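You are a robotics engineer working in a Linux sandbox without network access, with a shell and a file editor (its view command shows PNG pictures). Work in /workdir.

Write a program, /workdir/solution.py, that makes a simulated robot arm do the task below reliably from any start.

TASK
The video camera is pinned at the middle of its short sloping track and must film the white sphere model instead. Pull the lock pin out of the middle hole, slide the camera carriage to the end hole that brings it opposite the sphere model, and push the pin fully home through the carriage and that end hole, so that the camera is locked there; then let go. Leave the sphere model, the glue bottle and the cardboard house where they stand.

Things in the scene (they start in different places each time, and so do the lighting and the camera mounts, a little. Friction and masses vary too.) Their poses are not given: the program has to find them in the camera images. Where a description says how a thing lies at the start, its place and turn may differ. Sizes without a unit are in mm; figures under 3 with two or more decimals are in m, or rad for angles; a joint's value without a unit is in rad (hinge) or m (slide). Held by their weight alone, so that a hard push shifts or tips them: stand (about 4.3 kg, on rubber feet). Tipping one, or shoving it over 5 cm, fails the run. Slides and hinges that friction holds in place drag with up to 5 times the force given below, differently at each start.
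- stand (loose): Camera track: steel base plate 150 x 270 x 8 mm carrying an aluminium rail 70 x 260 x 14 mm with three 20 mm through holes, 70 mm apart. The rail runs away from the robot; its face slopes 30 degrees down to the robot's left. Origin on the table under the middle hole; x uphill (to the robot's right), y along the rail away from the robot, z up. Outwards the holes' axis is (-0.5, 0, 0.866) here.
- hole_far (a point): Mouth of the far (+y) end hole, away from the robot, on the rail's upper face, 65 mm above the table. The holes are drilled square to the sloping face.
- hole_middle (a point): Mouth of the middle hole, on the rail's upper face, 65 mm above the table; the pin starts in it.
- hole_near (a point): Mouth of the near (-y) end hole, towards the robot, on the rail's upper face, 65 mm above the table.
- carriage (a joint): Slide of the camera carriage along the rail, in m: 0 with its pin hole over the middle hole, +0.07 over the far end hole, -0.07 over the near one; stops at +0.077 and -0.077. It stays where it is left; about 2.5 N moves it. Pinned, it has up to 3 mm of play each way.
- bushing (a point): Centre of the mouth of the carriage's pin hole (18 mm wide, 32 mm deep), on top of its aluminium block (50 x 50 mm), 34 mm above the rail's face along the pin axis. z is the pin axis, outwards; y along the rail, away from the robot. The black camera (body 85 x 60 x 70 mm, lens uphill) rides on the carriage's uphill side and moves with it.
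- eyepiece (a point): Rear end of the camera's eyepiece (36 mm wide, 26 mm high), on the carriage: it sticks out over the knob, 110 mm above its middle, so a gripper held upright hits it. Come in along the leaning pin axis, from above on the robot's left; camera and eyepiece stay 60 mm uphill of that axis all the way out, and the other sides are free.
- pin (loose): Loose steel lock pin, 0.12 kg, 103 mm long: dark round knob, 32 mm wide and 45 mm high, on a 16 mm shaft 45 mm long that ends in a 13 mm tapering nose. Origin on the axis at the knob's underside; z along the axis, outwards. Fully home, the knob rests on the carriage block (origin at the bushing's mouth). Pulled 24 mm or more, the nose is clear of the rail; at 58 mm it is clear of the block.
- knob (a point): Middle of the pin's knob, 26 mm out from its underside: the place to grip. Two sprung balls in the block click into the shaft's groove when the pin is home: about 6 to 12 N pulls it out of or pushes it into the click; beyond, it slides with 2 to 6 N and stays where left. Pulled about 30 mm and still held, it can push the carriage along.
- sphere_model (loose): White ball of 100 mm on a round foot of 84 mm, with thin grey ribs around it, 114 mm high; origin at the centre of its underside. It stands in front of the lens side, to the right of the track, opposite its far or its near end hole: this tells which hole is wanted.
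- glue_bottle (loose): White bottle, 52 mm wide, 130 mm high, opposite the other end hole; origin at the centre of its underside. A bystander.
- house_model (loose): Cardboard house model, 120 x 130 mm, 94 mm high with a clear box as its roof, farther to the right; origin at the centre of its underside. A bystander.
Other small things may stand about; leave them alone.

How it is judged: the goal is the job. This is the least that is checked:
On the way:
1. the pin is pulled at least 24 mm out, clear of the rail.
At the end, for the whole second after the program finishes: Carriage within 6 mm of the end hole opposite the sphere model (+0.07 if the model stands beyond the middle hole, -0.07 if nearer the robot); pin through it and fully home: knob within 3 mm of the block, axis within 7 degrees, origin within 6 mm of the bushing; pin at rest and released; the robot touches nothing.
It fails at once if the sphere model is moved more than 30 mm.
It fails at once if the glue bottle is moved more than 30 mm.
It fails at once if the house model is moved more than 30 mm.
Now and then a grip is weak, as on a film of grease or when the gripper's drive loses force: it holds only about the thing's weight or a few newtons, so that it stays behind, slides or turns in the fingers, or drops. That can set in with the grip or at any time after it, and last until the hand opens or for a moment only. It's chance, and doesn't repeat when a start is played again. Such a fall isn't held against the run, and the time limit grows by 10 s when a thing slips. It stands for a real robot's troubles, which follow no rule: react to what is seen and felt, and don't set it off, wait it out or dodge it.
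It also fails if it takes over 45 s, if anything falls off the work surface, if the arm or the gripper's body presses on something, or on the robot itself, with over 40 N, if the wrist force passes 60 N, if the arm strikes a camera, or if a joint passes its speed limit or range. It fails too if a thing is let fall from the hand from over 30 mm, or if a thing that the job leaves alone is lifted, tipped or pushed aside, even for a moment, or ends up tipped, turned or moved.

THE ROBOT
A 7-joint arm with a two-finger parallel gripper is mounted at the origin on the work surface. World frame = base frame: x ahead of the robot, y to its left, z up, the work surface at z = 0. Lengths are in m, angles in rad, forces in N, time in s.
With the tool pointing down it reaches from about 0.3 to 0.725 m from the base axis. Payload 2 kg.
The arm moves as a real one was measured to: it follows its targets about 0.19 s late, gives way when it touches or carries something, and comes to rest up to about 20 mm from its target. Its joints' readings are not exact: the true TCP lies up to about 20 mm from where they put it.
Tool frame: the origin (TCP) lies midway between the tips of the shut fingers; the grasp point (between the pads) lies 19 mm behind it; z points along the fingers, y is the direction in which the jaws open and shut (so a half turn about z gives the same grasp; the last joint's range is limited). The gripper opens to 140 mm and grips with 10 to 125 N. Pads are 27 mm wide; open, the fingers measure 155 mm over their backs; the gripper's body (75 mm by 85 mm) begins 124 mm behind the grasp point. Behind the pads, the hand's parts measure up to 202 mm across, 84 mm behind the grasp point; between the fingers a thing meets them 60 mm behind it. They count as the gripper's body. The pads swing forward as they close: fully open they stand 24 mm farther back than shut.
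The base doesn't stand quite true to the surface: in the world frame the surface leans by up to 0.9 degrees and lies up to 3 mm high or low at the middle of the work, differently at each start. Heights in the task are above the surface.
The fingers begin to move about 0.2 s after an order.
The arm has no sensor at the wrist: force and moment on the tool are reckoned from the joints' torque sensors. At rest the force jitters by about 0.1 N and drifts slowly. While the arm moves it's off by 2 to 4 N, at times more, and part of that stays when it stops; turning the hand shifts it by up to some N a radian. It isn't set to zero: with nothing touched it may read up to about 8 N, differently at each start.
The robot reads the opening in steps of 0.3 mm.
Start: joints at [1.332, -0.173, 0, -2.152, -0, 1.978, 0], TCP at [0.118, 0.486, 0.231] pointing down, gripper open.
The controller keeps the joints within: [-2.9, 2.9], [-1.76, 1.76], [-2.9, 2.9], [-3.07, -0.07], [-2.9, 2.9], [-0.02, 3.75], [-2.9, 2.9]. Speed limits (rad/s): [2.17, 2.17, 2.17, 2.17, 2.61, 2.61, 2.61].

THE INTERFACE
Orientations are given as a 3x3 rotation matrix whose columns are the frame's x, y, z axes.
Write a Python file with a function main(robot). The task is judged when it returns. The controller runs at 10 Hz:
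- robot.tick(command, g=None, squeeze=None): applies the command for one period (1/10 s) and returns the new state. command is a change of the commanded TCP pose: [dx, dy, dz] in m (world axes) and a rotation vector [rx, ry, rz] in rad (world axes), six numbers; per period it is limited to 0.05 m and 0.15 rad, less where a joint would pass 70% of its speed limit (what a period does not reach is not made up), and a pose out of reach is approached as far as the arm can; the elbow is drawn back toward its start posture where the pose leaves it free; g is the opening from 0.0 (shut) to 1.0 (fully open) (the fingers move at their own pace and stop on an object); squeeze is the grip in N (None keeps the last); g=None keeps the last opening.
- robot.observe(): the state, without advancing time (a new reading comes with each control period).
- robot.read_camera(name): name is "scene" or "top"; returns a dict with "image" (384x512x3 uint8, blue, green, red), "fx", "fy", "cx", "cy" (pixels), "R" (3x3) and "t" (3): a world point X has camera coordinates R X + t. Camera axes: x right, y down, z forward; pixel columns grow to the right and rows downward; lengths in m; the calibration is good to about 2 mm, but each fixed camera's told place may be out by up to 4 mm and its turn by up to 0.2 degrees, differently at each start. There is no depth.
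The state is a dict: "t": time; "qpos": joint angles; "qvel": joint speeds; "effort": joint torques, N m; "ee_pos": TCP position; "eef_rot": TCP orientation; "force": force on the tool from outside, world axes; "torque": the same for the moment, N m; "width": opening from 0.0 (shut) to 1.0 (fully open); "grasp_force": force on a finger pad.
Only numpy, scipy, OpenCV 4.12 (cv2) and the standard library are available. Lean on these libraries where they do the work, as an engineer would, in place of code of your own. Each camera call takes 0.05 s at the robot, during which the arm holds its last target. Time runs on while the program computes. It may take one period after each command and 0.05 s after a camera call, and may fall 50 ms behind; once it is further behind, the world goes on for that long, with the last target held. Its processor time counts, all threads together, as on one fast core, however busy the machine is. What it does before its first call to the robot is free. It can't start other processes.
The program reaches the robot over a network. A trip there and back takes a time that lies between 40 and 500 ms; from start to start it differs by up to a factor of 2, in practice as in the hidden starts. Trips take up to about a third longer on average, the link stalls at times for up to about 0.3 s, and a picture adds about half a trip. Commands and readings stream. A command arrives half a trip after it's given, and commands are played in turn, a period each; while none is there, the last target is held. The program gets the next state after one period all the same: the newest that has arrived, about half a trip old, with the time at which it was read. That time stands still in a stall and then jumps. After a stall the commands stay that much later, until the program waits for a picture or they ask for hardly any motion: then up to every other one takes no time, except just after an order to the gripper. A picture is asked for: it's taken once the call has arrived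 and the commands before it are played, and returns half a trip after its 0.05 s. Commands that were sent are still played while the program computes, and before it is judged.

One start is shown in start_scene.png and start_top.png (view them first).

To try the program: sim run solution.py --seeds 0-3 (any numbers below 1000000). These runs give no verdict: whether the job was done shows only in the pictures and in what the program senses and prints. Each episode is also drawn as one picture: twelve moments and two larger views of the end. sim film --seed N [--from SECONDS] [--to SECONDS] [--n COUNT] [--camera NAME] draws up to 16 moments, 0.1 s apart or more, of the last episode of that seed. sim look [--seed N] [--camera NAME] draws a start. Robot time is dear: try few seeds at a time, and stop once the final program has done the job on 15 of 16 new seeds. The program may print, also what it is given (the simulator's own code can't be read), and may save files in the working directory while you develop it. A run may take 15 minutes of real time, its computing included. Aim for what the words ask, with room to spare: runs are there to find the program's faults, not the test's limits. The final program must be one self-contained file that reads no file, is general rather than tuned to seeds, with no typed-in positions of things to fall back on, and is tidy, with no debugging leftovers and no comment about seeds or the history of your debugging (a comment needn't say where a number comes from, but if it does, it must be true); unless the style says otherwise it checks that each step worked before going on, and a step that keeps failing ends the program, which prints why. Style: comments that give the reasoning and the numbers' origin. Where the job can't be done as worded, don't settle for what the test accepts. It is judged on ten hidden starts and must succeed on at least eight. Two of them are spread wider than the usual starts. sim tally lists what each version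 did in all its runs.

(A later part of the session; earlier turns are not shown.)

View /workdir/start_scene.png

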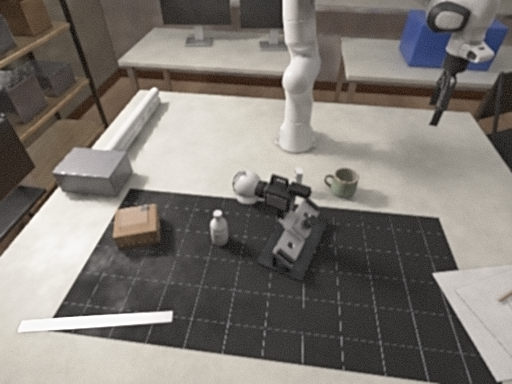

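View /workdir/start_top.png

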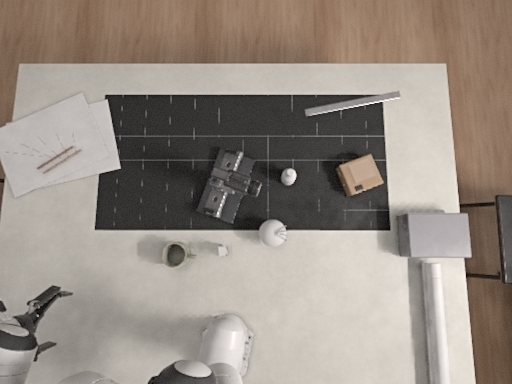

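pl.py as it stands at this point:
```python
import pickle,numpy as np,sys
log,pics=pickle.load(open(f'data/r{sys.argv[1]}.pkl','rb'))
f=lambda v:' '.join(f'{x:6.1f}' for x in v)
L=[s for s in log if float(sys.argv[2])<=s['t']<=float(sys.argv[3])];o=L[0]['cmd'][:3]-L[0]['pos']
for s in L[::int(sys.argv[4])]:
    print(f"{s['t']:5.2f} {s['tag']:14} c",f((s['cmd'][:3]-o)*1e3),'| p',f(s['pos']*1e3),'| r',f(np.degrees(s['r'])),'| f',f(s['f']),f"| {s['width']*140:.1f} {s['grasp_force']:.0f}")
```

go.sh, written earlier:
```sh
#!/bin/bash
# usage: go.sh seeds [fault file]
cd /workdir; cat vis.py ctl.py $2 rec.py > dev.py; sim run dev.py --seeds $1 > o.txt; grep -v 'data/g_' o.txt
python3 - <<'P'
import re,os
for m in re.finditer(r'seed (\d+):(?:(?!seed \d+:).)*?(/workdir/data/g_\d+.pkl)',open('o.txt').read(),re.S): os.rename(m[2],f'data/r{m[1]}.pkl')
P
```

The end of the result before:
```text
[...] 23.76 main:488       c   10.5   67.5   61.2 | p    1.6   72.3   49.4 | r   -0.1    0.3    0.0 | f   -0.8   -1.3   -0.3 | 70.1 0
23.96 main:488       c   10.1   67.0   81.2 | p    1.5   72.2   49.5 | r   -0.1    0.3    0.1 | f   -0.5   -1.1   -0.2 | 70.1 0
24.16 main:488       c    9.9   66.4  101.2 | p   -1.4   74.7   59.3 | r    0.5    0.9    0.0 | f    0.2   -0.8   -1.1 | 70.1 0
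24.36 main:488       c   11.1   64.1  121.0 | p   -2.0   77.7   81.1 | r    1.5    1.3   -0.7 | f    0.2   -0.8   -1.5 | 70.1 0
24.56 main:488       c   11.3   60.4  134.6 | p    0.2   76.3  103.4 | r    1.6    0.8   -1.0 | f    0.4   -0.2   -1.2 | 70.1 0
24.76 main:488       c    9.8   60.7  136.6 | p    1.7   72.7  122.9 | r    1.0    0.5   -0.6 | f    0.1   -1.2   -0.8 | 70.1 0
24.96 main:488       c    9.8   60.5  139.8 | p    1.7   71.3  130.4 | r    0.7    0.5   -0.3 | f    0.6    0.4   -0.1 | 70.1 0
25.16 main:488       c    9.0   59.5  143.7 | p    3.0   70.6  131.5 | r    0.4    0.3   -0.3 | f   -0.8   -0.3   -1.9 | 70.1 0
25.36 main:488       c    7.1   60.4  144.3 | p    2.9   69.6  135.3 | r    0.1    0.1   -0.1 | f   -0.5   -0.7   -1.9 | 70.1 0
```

```bash
cd /workdir; bash go.sh 0-1; python3 pl.py 0 11.5 50 2;python3 pl.py 1 12 24 2
```

```text
seed 0: ran (31.19 s, 0.87 s of it while the program computed)
  peaks (forces smoothed over 0.04 s; joint_speed as a share of its limit): {'wrist_N': 27.43, 'joint_speed': 0.48}
  printed:
    DBG stand 0.335 [0.6234 0.0805 0.016 ] -0.465 [0.29, 0.22, 0.22, 0.19, 0.18, 0.17, 0.16, 0.16]
    DBG ball 1 0.11 [0.24  0.094 0.064]
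    DBG ball -1 0.5 [ 0.224 -0.094  0.064]
    DBG lean 22.0 -0.07
    DBG hand 0.274 [-3.  3. -3.]
    DBG [-7.3  2.5 -1.8] [ 0.005  0.037 -0.002]
    DBG hand 0.344 [-3.  0. -3.]
    DBG [-4.7  3.6 -3.9] [0.01  0.028 0.018]
seed 1: ran (30.94 s, 0.92 s of it while the program computed)
  peaks (forces smoothed over 0.04 s; joint_speed as a share of its limit): {'wrist_N': 25.6, 'joint_speed': 0.49}
  printed:
    DBG stand 0.304 [ 0.5669  0.2748 -0.004 ] 0.065 [0.34, 0.25, 0.2, 0.15, 0.14, 0.14, 0.14, 0.14]
    DBG ball 1 0.09 [0.256 0.11  0.064]
    DBG ball -1 0.5 [ 0.248 -0.114  0.064]
    DBG lean 22.0 -0.07
    DBG hand 0.358 [ -9.   3. -15.]
    DBG [-13.9   2.  -14.6] [ 0.017  0.043 -0.011]
    DBG hand 0.394 [ -6.   0. -12.]
    DBG [-10.4   3.4 -15.4] [0.008 0.032 0.007]
seed 0 drawn, picture: /workdir/pics/film_20_0.png
seed 1 drawn, picture: /workdir/pics/film_20_1.png
2 run
11.52 main:476       c   -1.6   -1.1   71.5 | p   -1.6   -1.1   71.5 | r    0.1    0.2    0.2 | f    0.0    6.0   -1.6 | 70.1 0
11.72 main:476       c   -0.7   -0.1   70.0 | p   -1.7   -1.7   70.1 | r    0.0    0.2    0.2 | f   -0.2    6.3   -0.9 | 70.1 0
11.92 main:476       c   -0.5    0.3   69.9 | p   -1.5   -1.7   68.0 | r   -0.0    0.2    0.2 | f   -1.0    6.8   -1.1 | 70.1 0
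12.11 main:477       c   -0.3    0.4   69.7 | p   -1.3   -1.3   66.9 | r   -0.0    0.2    0.1 | f   -0.6    6.7   -1.8 | 70.1 0
12.32 main:478       c   -0.3    0.4   69.7 | p   -1.3   -1.0   66.5 | r   -0.0    0.2    0.1 | f   -0.1   -0.7   -0.2 | 70.1 0
12.52 main:478       c   -0.3    0.4   69.7 | p   -1.4   -0.8   66.2 | r   -0.0    0.2    0.1 | f    0.2   -1.1   -0.0 | 70.1 0
12.72 main:478       c   -0.3    0.4   69.7 | p   -0.1    0.3   65.8 | r    0.0    0.1    0.0 | f    1.2   -0.7   -0.3 | 37.3 0
12.92 main:478       c   -0.3    0.4   69.7 | p    0.2    0.3   66.3 | r    0.1    0.2    0.1 | f    0.8   -0.3   -0.0 | 28.3 80
13.12 main:478       c   -0.3    0.4   69.7 | p    0.0    0.3   66.3 | r    0.1    0.3    0.1 | f    1.6    0.2    0.2 | 28.3 80
13.32 main:480       c   -0.3    0.4   74.7 | p   -0.1    0.4   66.3 | r    0.1    0.3    0.1 | f    2.0   -0.0    0.1 | 28.3 80
13.52 main:480       c   -0.3    0.4   79.7 | p   -0.2    0.4   66.4 | r    0.1    0.3    0.1 | f    2.4   -0.6   -0.6 | 28.3 80
13.72 main:480       c   -0.2    0.4   84.7 | p   -0.3    0.3   67.1 | r    0.1    0.4    0.1 | f    2.7   -0.2   -1.8 | 28.3 79
13.92 main:480       c   -0.0    0.4   89.7 | p    0.0   -0.2   68.5 | r    0.1    0.4    0.2 | f    2.4   -0.3   -2.9 | 28.3 79
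14.11 main:480       c   -0.0    0.4   94.7 | p    0.1   -0.9   69.1 | r    0.0    0.4    0.1 | f    1.0    0.2   -5.3 | 28.3 79
14.32 main:480       c   -0.0    0.4   99.7 | p    0.3   -0.9   69.9 | r   -0.1    0.4    0.1 | f    0.2    1.3   -8.5 | 28.3 79
14.52 main:480       c   -0.0    0.4  104.7 | p    0.5   -0.9   74.4 | r   -0.0    0.5   -0.1 | f    0.9    1.5   -7.2 | 28.3 79
14.72 main:480       c   -0.0    0.4  109.7 | p    0.9   -1.0   85.3 | r    0.1    0.6   -0.4 | f    1.2    0.5   -5.0 | 28.3 79
14.92 main:480       c   -0.0    0.4  111.5 | p    1.4   -1.2   91.9 | r    0.2    0.7   -0.6 | f    1.4    1.3   -4.5 | 28.3 79
15.12 main:480       c   -0.0    0.4  111.1 | p    1.8   -1.3   97.0 | r    0.3    0.7   -0.8 | f    1.1    0.6   -4.4 | 28.3 79
15.32 main:481       c   -0.0    0.4  111.1 | p    1.9   -1.4   99.2 | r    0.3    0.7   -0.9 | f    1.8    1.2   -4.2 | 28.3 79
16.08 main:482       c   -0.0   -3.6  111.0 | p    1.7   -1.3   99.5 | r    0.3    0.6   -0.9 | f    1.4    1.0   -4.4 | 28.3 79
16.28 main:482       c   -0.0  -11.6  110.9 | p    1.6   -1.5   99.5 | r    0.3    0.6   -0.8 | f    1.1    1.2   -4.2 | 28.3 79
16.48 main:482       c   -0.0  -19.6  110.7 | p    1.3   -2.2   99.8 | r    0.4    0.4   -0.5 | f    1.1    3.0   -4.8 | 28.3 79
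16.68 main:482       c   -0.0  -27.6  110.5 | p    0.8   -2.9  100.8 | r    0.6    0.1   -0.3 | f    1.0    4.4   -4.9 | 28.3 79
16.88 main:482       c   -0.0  -35.5  110.1 | p    0.1   -3.8  102.5 | r    1.1   -0.3    0.0 | f    2.1    6.0   -3.3 | 28.3 79
17.08 main:482       c    0.1  -43.5  109.4 | p   -0.4   -5.8  105.9 | r    1.5   -0.6    0.3 | f    2.8    7.0   -1.7 | 28.3 79
17.28 main:482       c    0.2  -51.4  108.3 | p   -0.7   -8.6  106.5 | r    1.5   -0.8    0.4 | f    2.4    7.5   -2.8 | 28.3 79
17.48 main:482       c    0.2  -59.4  107.2 | p   -0.7  -13.3  107.1 | r    1.3   -0.9    0.7 | f    3.0    7.8   -3.6 | 28.3 79
17.68 main:482       c    0.4  -67.2  105.9 | p   -0.7  -19.2  107.3 | r    1.2   -0.9    1.1 | f    1.5    7.0   -3.5 | 28.3 79
17.88 main:482       c    0.3  -75.1  104.3 | p   -0.4  -25.7  107.2 | r    1.0   -0.7    0.9 | f    1.3    7.0   -2.1 | 28.3 79
18.08 main:482       c    0.3  -82.9  102.6 | p   -0.1  -32.9  107.1 | r    0.9   -0.4    0.5 | f    2.0    7.9   -0.9 | 28.3 79
18.28 main:482       c    0.3  -90.6  100.5 | p    0.1  -40.0  106.9 | r    0.7   -0.2    0.3 | f    1.4    8.2   -1.6 | 28.3 79
18.48 main:482       c    0.3  -98.1   97.7 | p    0.3  -47.5  106.8 | r    0.5    0.0    0.2 | f    2.3    8.1    0.3 | 28.3 79
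18.68 main:482       c    0.5 -103.5   94.6 | p    0.3  -54.8  106.5 | r    0.4    0.2    0.1 | f    2.2    7.2    0.7 | 28.3 79
18.88 main:482       c    0.4 -105.0   92.6 | p    0.3  -62.4  104.5 | r    0.2    0.2    0.0 | f    2.1    8.3    1.2 | 28.3 79
19.08 main:482       c    0.7 -105.5   91.2 | p    0.4  -67.8  103.9 | r    0.2    0.2    0.1 | f    2.1    7.7    1.8 | 28.3 80
19.28 main:482       c    0.6 -105.3   89.0 | p    0.4  -69.7  103.8 | r    0.1    0.3    0.1 | f    1.3    6.7    2.9 | 28.3 79
19.48 main:482       c    0.5 -105.0   87.3 | p    0.4  -70.4  103.7 | r    0.1    0.3    0.1 | f    1.5    6.7    3.3 | 28.3 80
19.68 main:482       c    0.6 -104.8   85.6 | p    0.5  -70.5  103.6 | r    0.1    0.3    0.0 | f    1.2    7.2    5.0 | 28.3 80
19.88 main:482       c    0.6 -104.4   83.8 | p    0.5  -70.6  103.4 | r    0.1    0.3    0.0 | f    1.3    7.2    5.6 | 28.3 80
20.08 main:482       c    0.5 -104.0   82.3 | p    0.4  -70.8  103.2 | r    0.1    0.3    0.0 | f    1.3    7.0    6.7 | 28.3 80
20.28 main:482       c    0.6 -103.7   80.7 | p    0.5  -70.9  103.1 | r    0.1    0.3    0.0 | f    1.3    7.0    7.2 | 28.3 80
20.48 main:482       c    0.5 -103.2   79.1 | p    0.5  -71.0  102.9 | r    0.0    0.3    0.0 | f    1.3    7.6    7.4 | 28.3 80
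20.68 main:482       c    0.6 -102.8   77.7 | p    0.5  -71.1  102.8 | r    0.0    0.3    0.0 | f    1.1    7.8    7.9 | 28.3 80
20.88 main:482       c    0.6 -102.3   76.2 | p    0.5  -71.2  102.5 | r    0.0    0.2    0.0 | f    1.1    7.4    8.6 | 28.3 80
21.08 main:483       c    0.6 -102.0   75.6 | p    0.7  -72.2  100.7 | r   -0.1    0.1   -0.0 | f    0.2    7.4    6.7 | 28.3 80
21.28 main:483       c    0.6 -102.0   75.6 | p    0.3  -74.8   94.5 | r   -0.3   -0.1    0.0 | f   -1.5    6.3    4.1 | 28.3 80
22.08 main:484       c    0.5 -101.3   70.6 | p    0.1  -76.0   91.6 | r   -0.4   -0.2    0.0 | f   -2.8    6.8    2.6 | 28.3 80
22.28 main:484       c    0.4 -100.6   65.7 | p   -0.1  -76.3   90.5 | r   -0.4   -0.2    0.0 | f   -1.9    6.7    3.3 | 28.3 79
22.48 main:484       c    0.4  -99.8   60.7 | p   -0.4  -77.3   85.7 | r   -0.6   -0.2   -0.0 | f   -0.5    6.8    4.6 | 28.3 80
22.68 main:484       c    0.4  -98.9   55.8 | p   -0.7  -77.2   83.8 | r   -0.6   -0.2   -0.1 | f    1.1    6.7    6.0 | 28.3 80
22.88 main:484       c    0.4  -97.9   50.9 | p   -0.9  -75.6   79.9 | r   -0.5   -0.1   -0.1 | f    0.8    6.8    7.8 | 28.3 80
23.08 main:484       c    0.4  -97.0   46.0 | p   -0.8  -75.2   79.0 | r   -0.3    0.0   -0.1 | f    3.0    5.5   10.5 | 28.3 80
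23.28 main:484       c    0.7  -96.4   41.0 | p   -0.8  -75.0   77.7 | r   -0.0    0.1   -0.0 | f    2.5    4.6   10.8 | 28.3 80
23.48 main:484       c    0.8  -95.8   36.1 | p   -0.9  -74.4   75.5 | r    0.2    0.1    0.0 | f    2.5    4.3   13.6 | 28.3 81
23.68 main:484       c    0.8  -94.5   31.3 | p   -1.0  -72.8   65.4 | r    0.2    0.3    0.1 | f    2.1    5.3    8.8 | 28.3 80
23.88 main:484       c    1.2  -94.1   26.8 | p   -0.9  -72.9   65.3 | r    0.2    0.3    0.1 | f    2.7    3.6   13.1 | 28.3 80
24.08 main:484       c    1.8  -93.9   22.0 | p   -0.9  -72.9   65.2 | r    0.2    0.3    0.0 | f    3.2    3.4   14.9 | 28.3 81
24.28 main:484       c    2.4  -92.4   17.5 | p   -0.9  -73.0   65.1 | r    0.2    0.4    0.0 | f    3.7    3.6   17.4 | 28.3 81
24.48 main:484       c    3.4  -92.2   13.0 | p   -0.8  -72.9   65.0 | r    0.3    0.5    0.1 | f    4.4    2.7   19.7 | 28.3 81
24.68 main:484       c    4.4  -93.0    8.4 | p   -0.7  -72.9   64.9 | r    0.4    0.6    0.1 | f    4.1    1.2   22.3 | 28.3 81
24.88 main:484       c    5.0  -92.5    4.0 | p   -0.6  -72.9   64.8 | r    0.5    0.7    0.1 | f    4.0   -0.1   24.3 | 28.3 82
25.08 main:485       c    5.0  -92.5    4.0 | p   -0.5  -72.9   64.7 | r    0.5    0.7    0.2 | f    4.0   -0.2   26.1 | 28.3 82
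25.28 main:485       c    5.0  -92.5    4.0 | p   -0.5  -72.9   64.6 | r    0.6    0.7    0.2 | f    4.0   -0.4   26.9 | 28.3 82
26.06 main:486       c    5.8  -92.5    9.6 | p   -0.5  -72.9   64.6 | r    0.6    0.7    0.2 | f    4.0   -0.5   27.0 | 28.3 82
26.26 main:486       c    7.5  -92.7   20.8 | p   -0.5  -72.9   64.7 | r    0.6    0.8    0.2 | f    3.7   -0.2   26.0 | 28.3 82
26.46 main:486       c    8.9  -92.7   31.2 | p   -0.5  -72.8   64.9 | r    0.6    0.8    0.2 | f    2.4    0.7   21.4 | 28.3 81
26.66 main:486       c    9.8  -92.4   39.7 | p   -0.4  -72.8   65.1 | r    0.6    0.8    0.2 | f    1.3    1.2   16.7 | 28.3 81
26.86 main:487       c   10.1  -92.1   43.1 | p   -0.4  -72.8   65.3 | r    0.6    0.8    0.2 | f    0.8    1.6   12.4 | 28.3 80
26.92 main:487       c   10.1  -92.1   43.1 | p   -0.4  -72.8   65.4 | r    0.6    0.8    0.2 | f    0.8    1.5   10.7 | 28.3 80
27.26 main:487       c   10.1  -92.1   43.1 | p    7.7  -81.6   53.7 | r   -1.4   -0.4   -0.5 | f    0.9    0.5    1.3 | 61.1 0
27.46 main:487       c   10.1  -92.1   43.1 | p   10.1  -82.9   50.1 | r   -1.8   -0.7   -0.7 | f    3.0    0.4    3.9 | 70.1 2
27.66 main:488       c    8.3  -89.9   58.9 | p   10.1  -82.9   50.1 | r   -1.8   -0.7   -0.7 | f    2.7    0.5    3.9 | 70.1 2
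27.86 main:488       c    6.1  -87.1   78.5 | p   10.1  -82.9   50.1 | r   -1.8   -0.7   -0.6 | f    2.8    0.5    3.6 | 70.1 2
28.06 main:488       c    3.9  -84.2   98.2 | p    8.9  -84.3   51.9 | r   -1.7   -0.6   -0.5 | f    2.5    0.1   -0.5 | 70.1 0
28.26 main:488       c    2.3  -80.4  117.8 | p    6.7  -85.0   65.6 | r   -1.3   -0.4   -0.6 | f    1.8   -0.8   -1.2 | 70.1 0
28.46 main:488       c    0.3  -75.7  137.1 | p    5.9  -81.7   87.3 | r   -0.7    0.2   -1.0 | f    1.8   -0.6   -1.2 | 70.1 0
28.66 main:488       c   -1.7  -73.2  147.2 | p    5.9  -78.8  107.8 | r   -0.1    0.6   -0.9 | f    1.3   -0.5   -0.7 | 70.1 0
28.86 main:488       c   -4.2  -71.6  148.8 | p    8.3  -75.4  128.9 | r    0.3    0.6   -0.6 | f    2.3   -1.0   -0.3 | 70.1 0
29.06 main:488       c   -7.6  -70.7  147.5 | p    7.0  -72.1  142.7 | r    0.4    0.5   -0.2 | f    2.1   -1.0   -0.6 | 70.1 0
12.04 main:476       c    1.2   -2.4   63.7 | p    1.2   -2.4   63.7 | r   -0.2    0.3   -0.1 | f   -0.2   -6.4   -0.7 | 70.1 0
12.24 main:476       c   -0.8   -1.7   66.0 | p    2.7   -2.1   62.1 | r   -0.3    0.3   -0.3 | f   -0.7   -6.7   -0.7 | 70.1 0
12.44 main:476       c   -1.3   -1.1   66.9 | p    2.5   -2.0   62.2 | r   -0.3    0.2   -0.3 | f    0.3   -7.1   -0.9 | 70.1 0
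12.64 main:476       c   -1.6   -0.4   67.9 | p    2.0   -2.0   62.3 | r   -0.2    0.2   -0.1 | f    0.2   -7.0   -0.4 | 70.1 0
12.84 main:476       c   -2.7    0.3   69.5 | p    1.7   -2.0   62.4 | r   -0.2    0.1   -0.1 | f    0.1   -7.2   -0.2 | 70.1 0
13.04 main:476       c   -2.8    1.0   70.4 | p    1.2   -2.1   62.6 | r   -0.1    0.1    0.0 | f    0.2   -6.5   -0.6 | 70.1 0
13.24 main:476       c   -2.9    1.8   71.4 | p    0.6   -2.2   63.1 | r   -0.0    0.0    0.1 | f    0.4   -6.3   -0.9 | 70.1 0
13.44 main:476       c   -3.2    2.5   72.3 | p    0.4   -2.2   63.3 | r    0.0    0.1    0.2 | f    0.4   -6.4   -0.8 | 70.1 0
13.64 main:476       c   -3.1    3.1   73.1 | p    0.1   -2.1   63.5 | r    0.0    0.1    0.2 | f    0.5   -6.7   -1.3 | 70.1 0
13.84 main:476       c   -3.0    3.9   73.8 | p   -0.3   -2.1   63.9 | r    0.0    0.2    0.1 | f   -0.4   -6.9   -2.1 | 70.1 0
14.04 main:476       c   -2.8    4.5   74.4 | p   -0.6   -1.9   64.2 | r    0.0    0.2    0.1 | f   -0.6   -7.5   -2.8 | 70.1 0
14.24 main:477       c   -2.8    4.5   74.4 | p   -0.5   -1.9   64.1 | r   -0.0    0.2    0.0 | f   -0.6   -7.6   -2.7 | 70.1 0
14.44 main:478       c   -2.8    4.5   74.4 | p   -0.3   -1.8   64.0 | r   -0.0    0.1   -0.0 | f    0.1   -1.1   -0.4 | 70.1 0
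14.64 main:478       c   -2.8    4.5   74.4 | p   -0.3   -0.9   65.0 | r    0.1    0.1   -0.0 | f    0.2    0.4    0.9 | 58.1 0
14.84 main:478       c   -2.8    4.5   74.4 | p    0.4    3.7   69.8 | r    0.5    0.2   -0.3 | f    0.2    1.9    1.8 | 28.0 81
15.04 main:478       c   -2.8    4.5   74.4 | p    0.2    3.5   69.4 | r    0.5    0.2   -0.2 | f    0.1    0.5    1.8 | 28.0 81
15.24 main:480       c   -2.8    4.5   76.9 | p    0.2    3.5   69.4 | r    0.5    0.2   -0.2 | f    0.3    0.5    1.9 | 28.0 81
15.44 main:480       c   -2.8    4.5   81.9 | p    0.2    3.5   69.5 | r    0.5    0.2   -0.2 | f    0.1    0.9    1.2 | 28.0 81
15.64 main:480       c   -2.8    4.5   86.9 | p    0.2    3.7   71.1 | r    0.4   -0.0   -0.4 | f   -0.2    0.9   -1.0 | 28.0 81
15.84 main:480       c   -2.8    4.5   91.9 | p    0.1    3.9   71.9 | r    0.4   -0.3   -0.4 | f   -1.0    0.9   -2.9 | 28.0 81
16.04 main:480       c   -2.8    4.5   96.9 | p    0.0    4.0   72.6 | r    0.3   -0.5   -0.5 | f   -1.1    0.4   -4.8 | 28.0 80
16.24 main:480       c   -2.8    4.5  101.9 | p    0.1    4.2   73.2 | r    0.0   -0.4   -0.8 | f   -0.6    1.5   -6.7 | 28.0 80
16.44 main:480       c   -2.8    4.5  106.9 | p    0.2    4.7   76.3 | r   -0.1   -0.3   -0.9 | f   -0.4    1.1   -5.1 | 28.0 80
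16.64 main:480       c   -2.8    4.5  111.9 | p    0.1    4.9   84.0 | r   -0.2   -0.5   -0.8 | f   -0.1   -0.1   -2.2 | 28.0 80
16.84 main:480       c   -2.8    4.5  116.8 | p    0.0    5.2   88.5 | r   -0.3   -0.5   -0.5 | f    0.6   -0.5   -2.6 | 28.0 80
17.04 main:480       c   -2.8    4.5  119.4 | p    0.1    5.4   92.1 | r   -0.3   -0.5   -0.4 | f    0.9   -0.6   -2.8 | 28.0 80
17.24 main:480       c   -2.8    4.5  120.9 | p    0.2    5.4   96.0 | r   -0.3   -0.3   -0.2 | f    0.3   -0.8   -2.3 | 28.0 80
17.44 main:480       c   -2.8    4.5  121.9 | p    0.4    5.4   98.6 | r   -0.2   -0.2   -0.1 | f    0.6   -0.2   -3.5 | 28.0 80
17.64 main:481       c   -2.8    4.5  122.0 | p    0.5    5.3  100.2 | r   -0.1   -0.1   -0.1 | f    0.7   -0.7   -2.6 | 28.0 80
17.84 main:481       c   -2.8    4.5  122.0 | p    0.6    5.3  101.2 | r   -0.1   -0.1   -0.1 | f   -0.1   -0.5   -1.8 | 28.0 80
18.55 main:482       c   -2.8   -3.5  122.0 | p    0.6    5.3  101.5 | r   -0.1   -0.0   -0.0 | f    0.4   -1.0   -1.6 | 28.0 80
18.75 main:482       c   -2.8  -11.5  122.0 | p    0.4    4.8  102.3 | r   -0.0   -0.0   -0.0 | f    1.2    0.6   -2.4 | 28.0 80
18.95 main:482       c   -2.8  -19.5  121.8 | p    0.3    4.1  105.4 | r    0.1    0.2    0.0 | f    3.1    2.5   -1.7 | 28.0 81
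19.15 main:482       c   -2.6  -27.4  120.9 | p    0.4    1.3  113.0 | r    0.4    0.6    0.2 | f    2.3    3.4   -0.1 | 28.0 81
19.35 main:482       c   -2.6  -35.2  119.2 | p    0.2   -1.8  117.1 | r    0.8    0.5    0.7 | f    1.4    6.8    0.9 | 28.0 81
19.55 main:482       c   -2.7  -42.9  117.1 | p   -0.3   -4.6  119.7 | r    1.3    0.3    1.2 | f    2.1    7.8    1.0 | 28.0 81
19.75 main:482       c   -2.6  -50.6  114.6 | p   -0.4   -6.8  121.0 | r    1.6    0.1    1.3 | f    1.4    8.9    1.8 | 28.0 81
19.95 main:482       c   -2.6  -58.1  112.0 | p   -0.3   -8.6  121.9 | r    1.8    0.2    1.0 | f    1.8   11.5    1.7 | 28.0 81
20.15 main:482       c   -2.6  -65.6  109.3 | p   -0.2  -10.3  122.5 | r    2.0    0.3    0.6 | f    1.3   13.0    2.3 | 28.0 81
20.35 main:482       c   -2.6  -73.1  106.4 | p   -0.0  -14.1  122.5 | r    1.9    0.4    0.4 | f    1.7   12.4    3.9 | 28.0 81
20.55 main:482       c   -2.6  -80.5  103.2 | p    0.1  -20.7  121.6 | r    1.6    0.2    0.3 | f    2.7   13.5    4.3 | 28.0 81
20.75 main:482       c   -2.4  -87.7   99.8 | p   -0.1  -27.7  120.2 | r    1.2    0.0    0.2 | f    3.3   11.8    6.7 | 28.0 81
20.95 main:482       c   -2.2  -94.8   96.1 | p   -0.2  -34.7  118.3 | r    0.9   -0.1    0.1 | f    1.8   11.9    5.8 | 28.0 81
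21.15 main:482       c   -2.3 -101.7   92.1 | p   -0.2  -41.9  115.8 | r    0.6   -0.0    0.0 | f    2.4   11.1    5.3 | 28.0 81
21.35 main:482       c   -2.1 -108.4   87.7 | p   -0.2  -49.5  112.7 | r    0.3   -0.0   -0.0 | f    1.8   10.5    6.5 | 28.0 81
21.55 main:482       c   -2.2 -110.6   85.5 | p   -0.6  -57.8  109.2 | r    0.0   -0.0   -0.0 | f    1.4   11.3    8.0 | 28.0 81
21.75 main:482       c   -2.2 -110.0   84.4 | p   -1.1  -65.3  106.5 | r   -0.2   -0.0   -0.0 | f    1.1   10.2    8.2 | 28.0 81
21.95 main:482       c   -2.2 -108.6   82.1 | p   -5.0  -74.3  107.1 | r   -0.4    0.3    0.3 | f    0.8    4.3    9.8 | 28.0 82
22.15 main:482       c   -2.2 -102.9   80.2 | p   -5.3  -77.3  106.9 | r   -0.5    0.3    0.4 | f    0.3    5.4   10.7 | 28.0 82
22.35 main:482       c   -2.2 -100.0   78.8 | p   -5.3  -77.3  106.8 | r   -0.5    0.4    0.3 | f    0.1    5.5   11.3 | 28.0 82
22.55 main:482       c   -2.2  -96.9   76.6 | p   -5.3  -77.3  106.8 | r   -0.5    0.4    0.3 | f   -0.0    5.3   11.4 | 28.0 82
22.75 main:482       c   -2.2  -92.3   74.9 | p   -5.3  -77.3  106.8 | r   -0.5    0.4    0.2 | f   -0.3    5.2   11.8 | 28.0 82
22.95 main:482       c   -2.2  -89.4   73.3 | p   -5.2  -77.3  106.6 | r   -0.5    0.4    0.2 | f   -0.4    4.6   13.6 | 28.0 82
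23.15 main:482       c   -2.2  -85.7   71.4 | p   -5.2  -77.2  106.6 | r   -0.5    0.4    0.2 | f   -0.7    3.5   15.3 | 28.0 82
23.35 main:482       c   -2.2  -81.8   69.8 | p   -5.2  -77.1  106.5 | r   -0.5    0.4    0.1 | f   -0.2    2.6   16.7 | 28.0 82
23.55 main:483       c   -2.2  -81.8   69.8 | p   -5.3  -76.8  106.5 | r   -0.5    0.5    0.1 | f   -0.0    1.1   18.3 | 28.0 82
```

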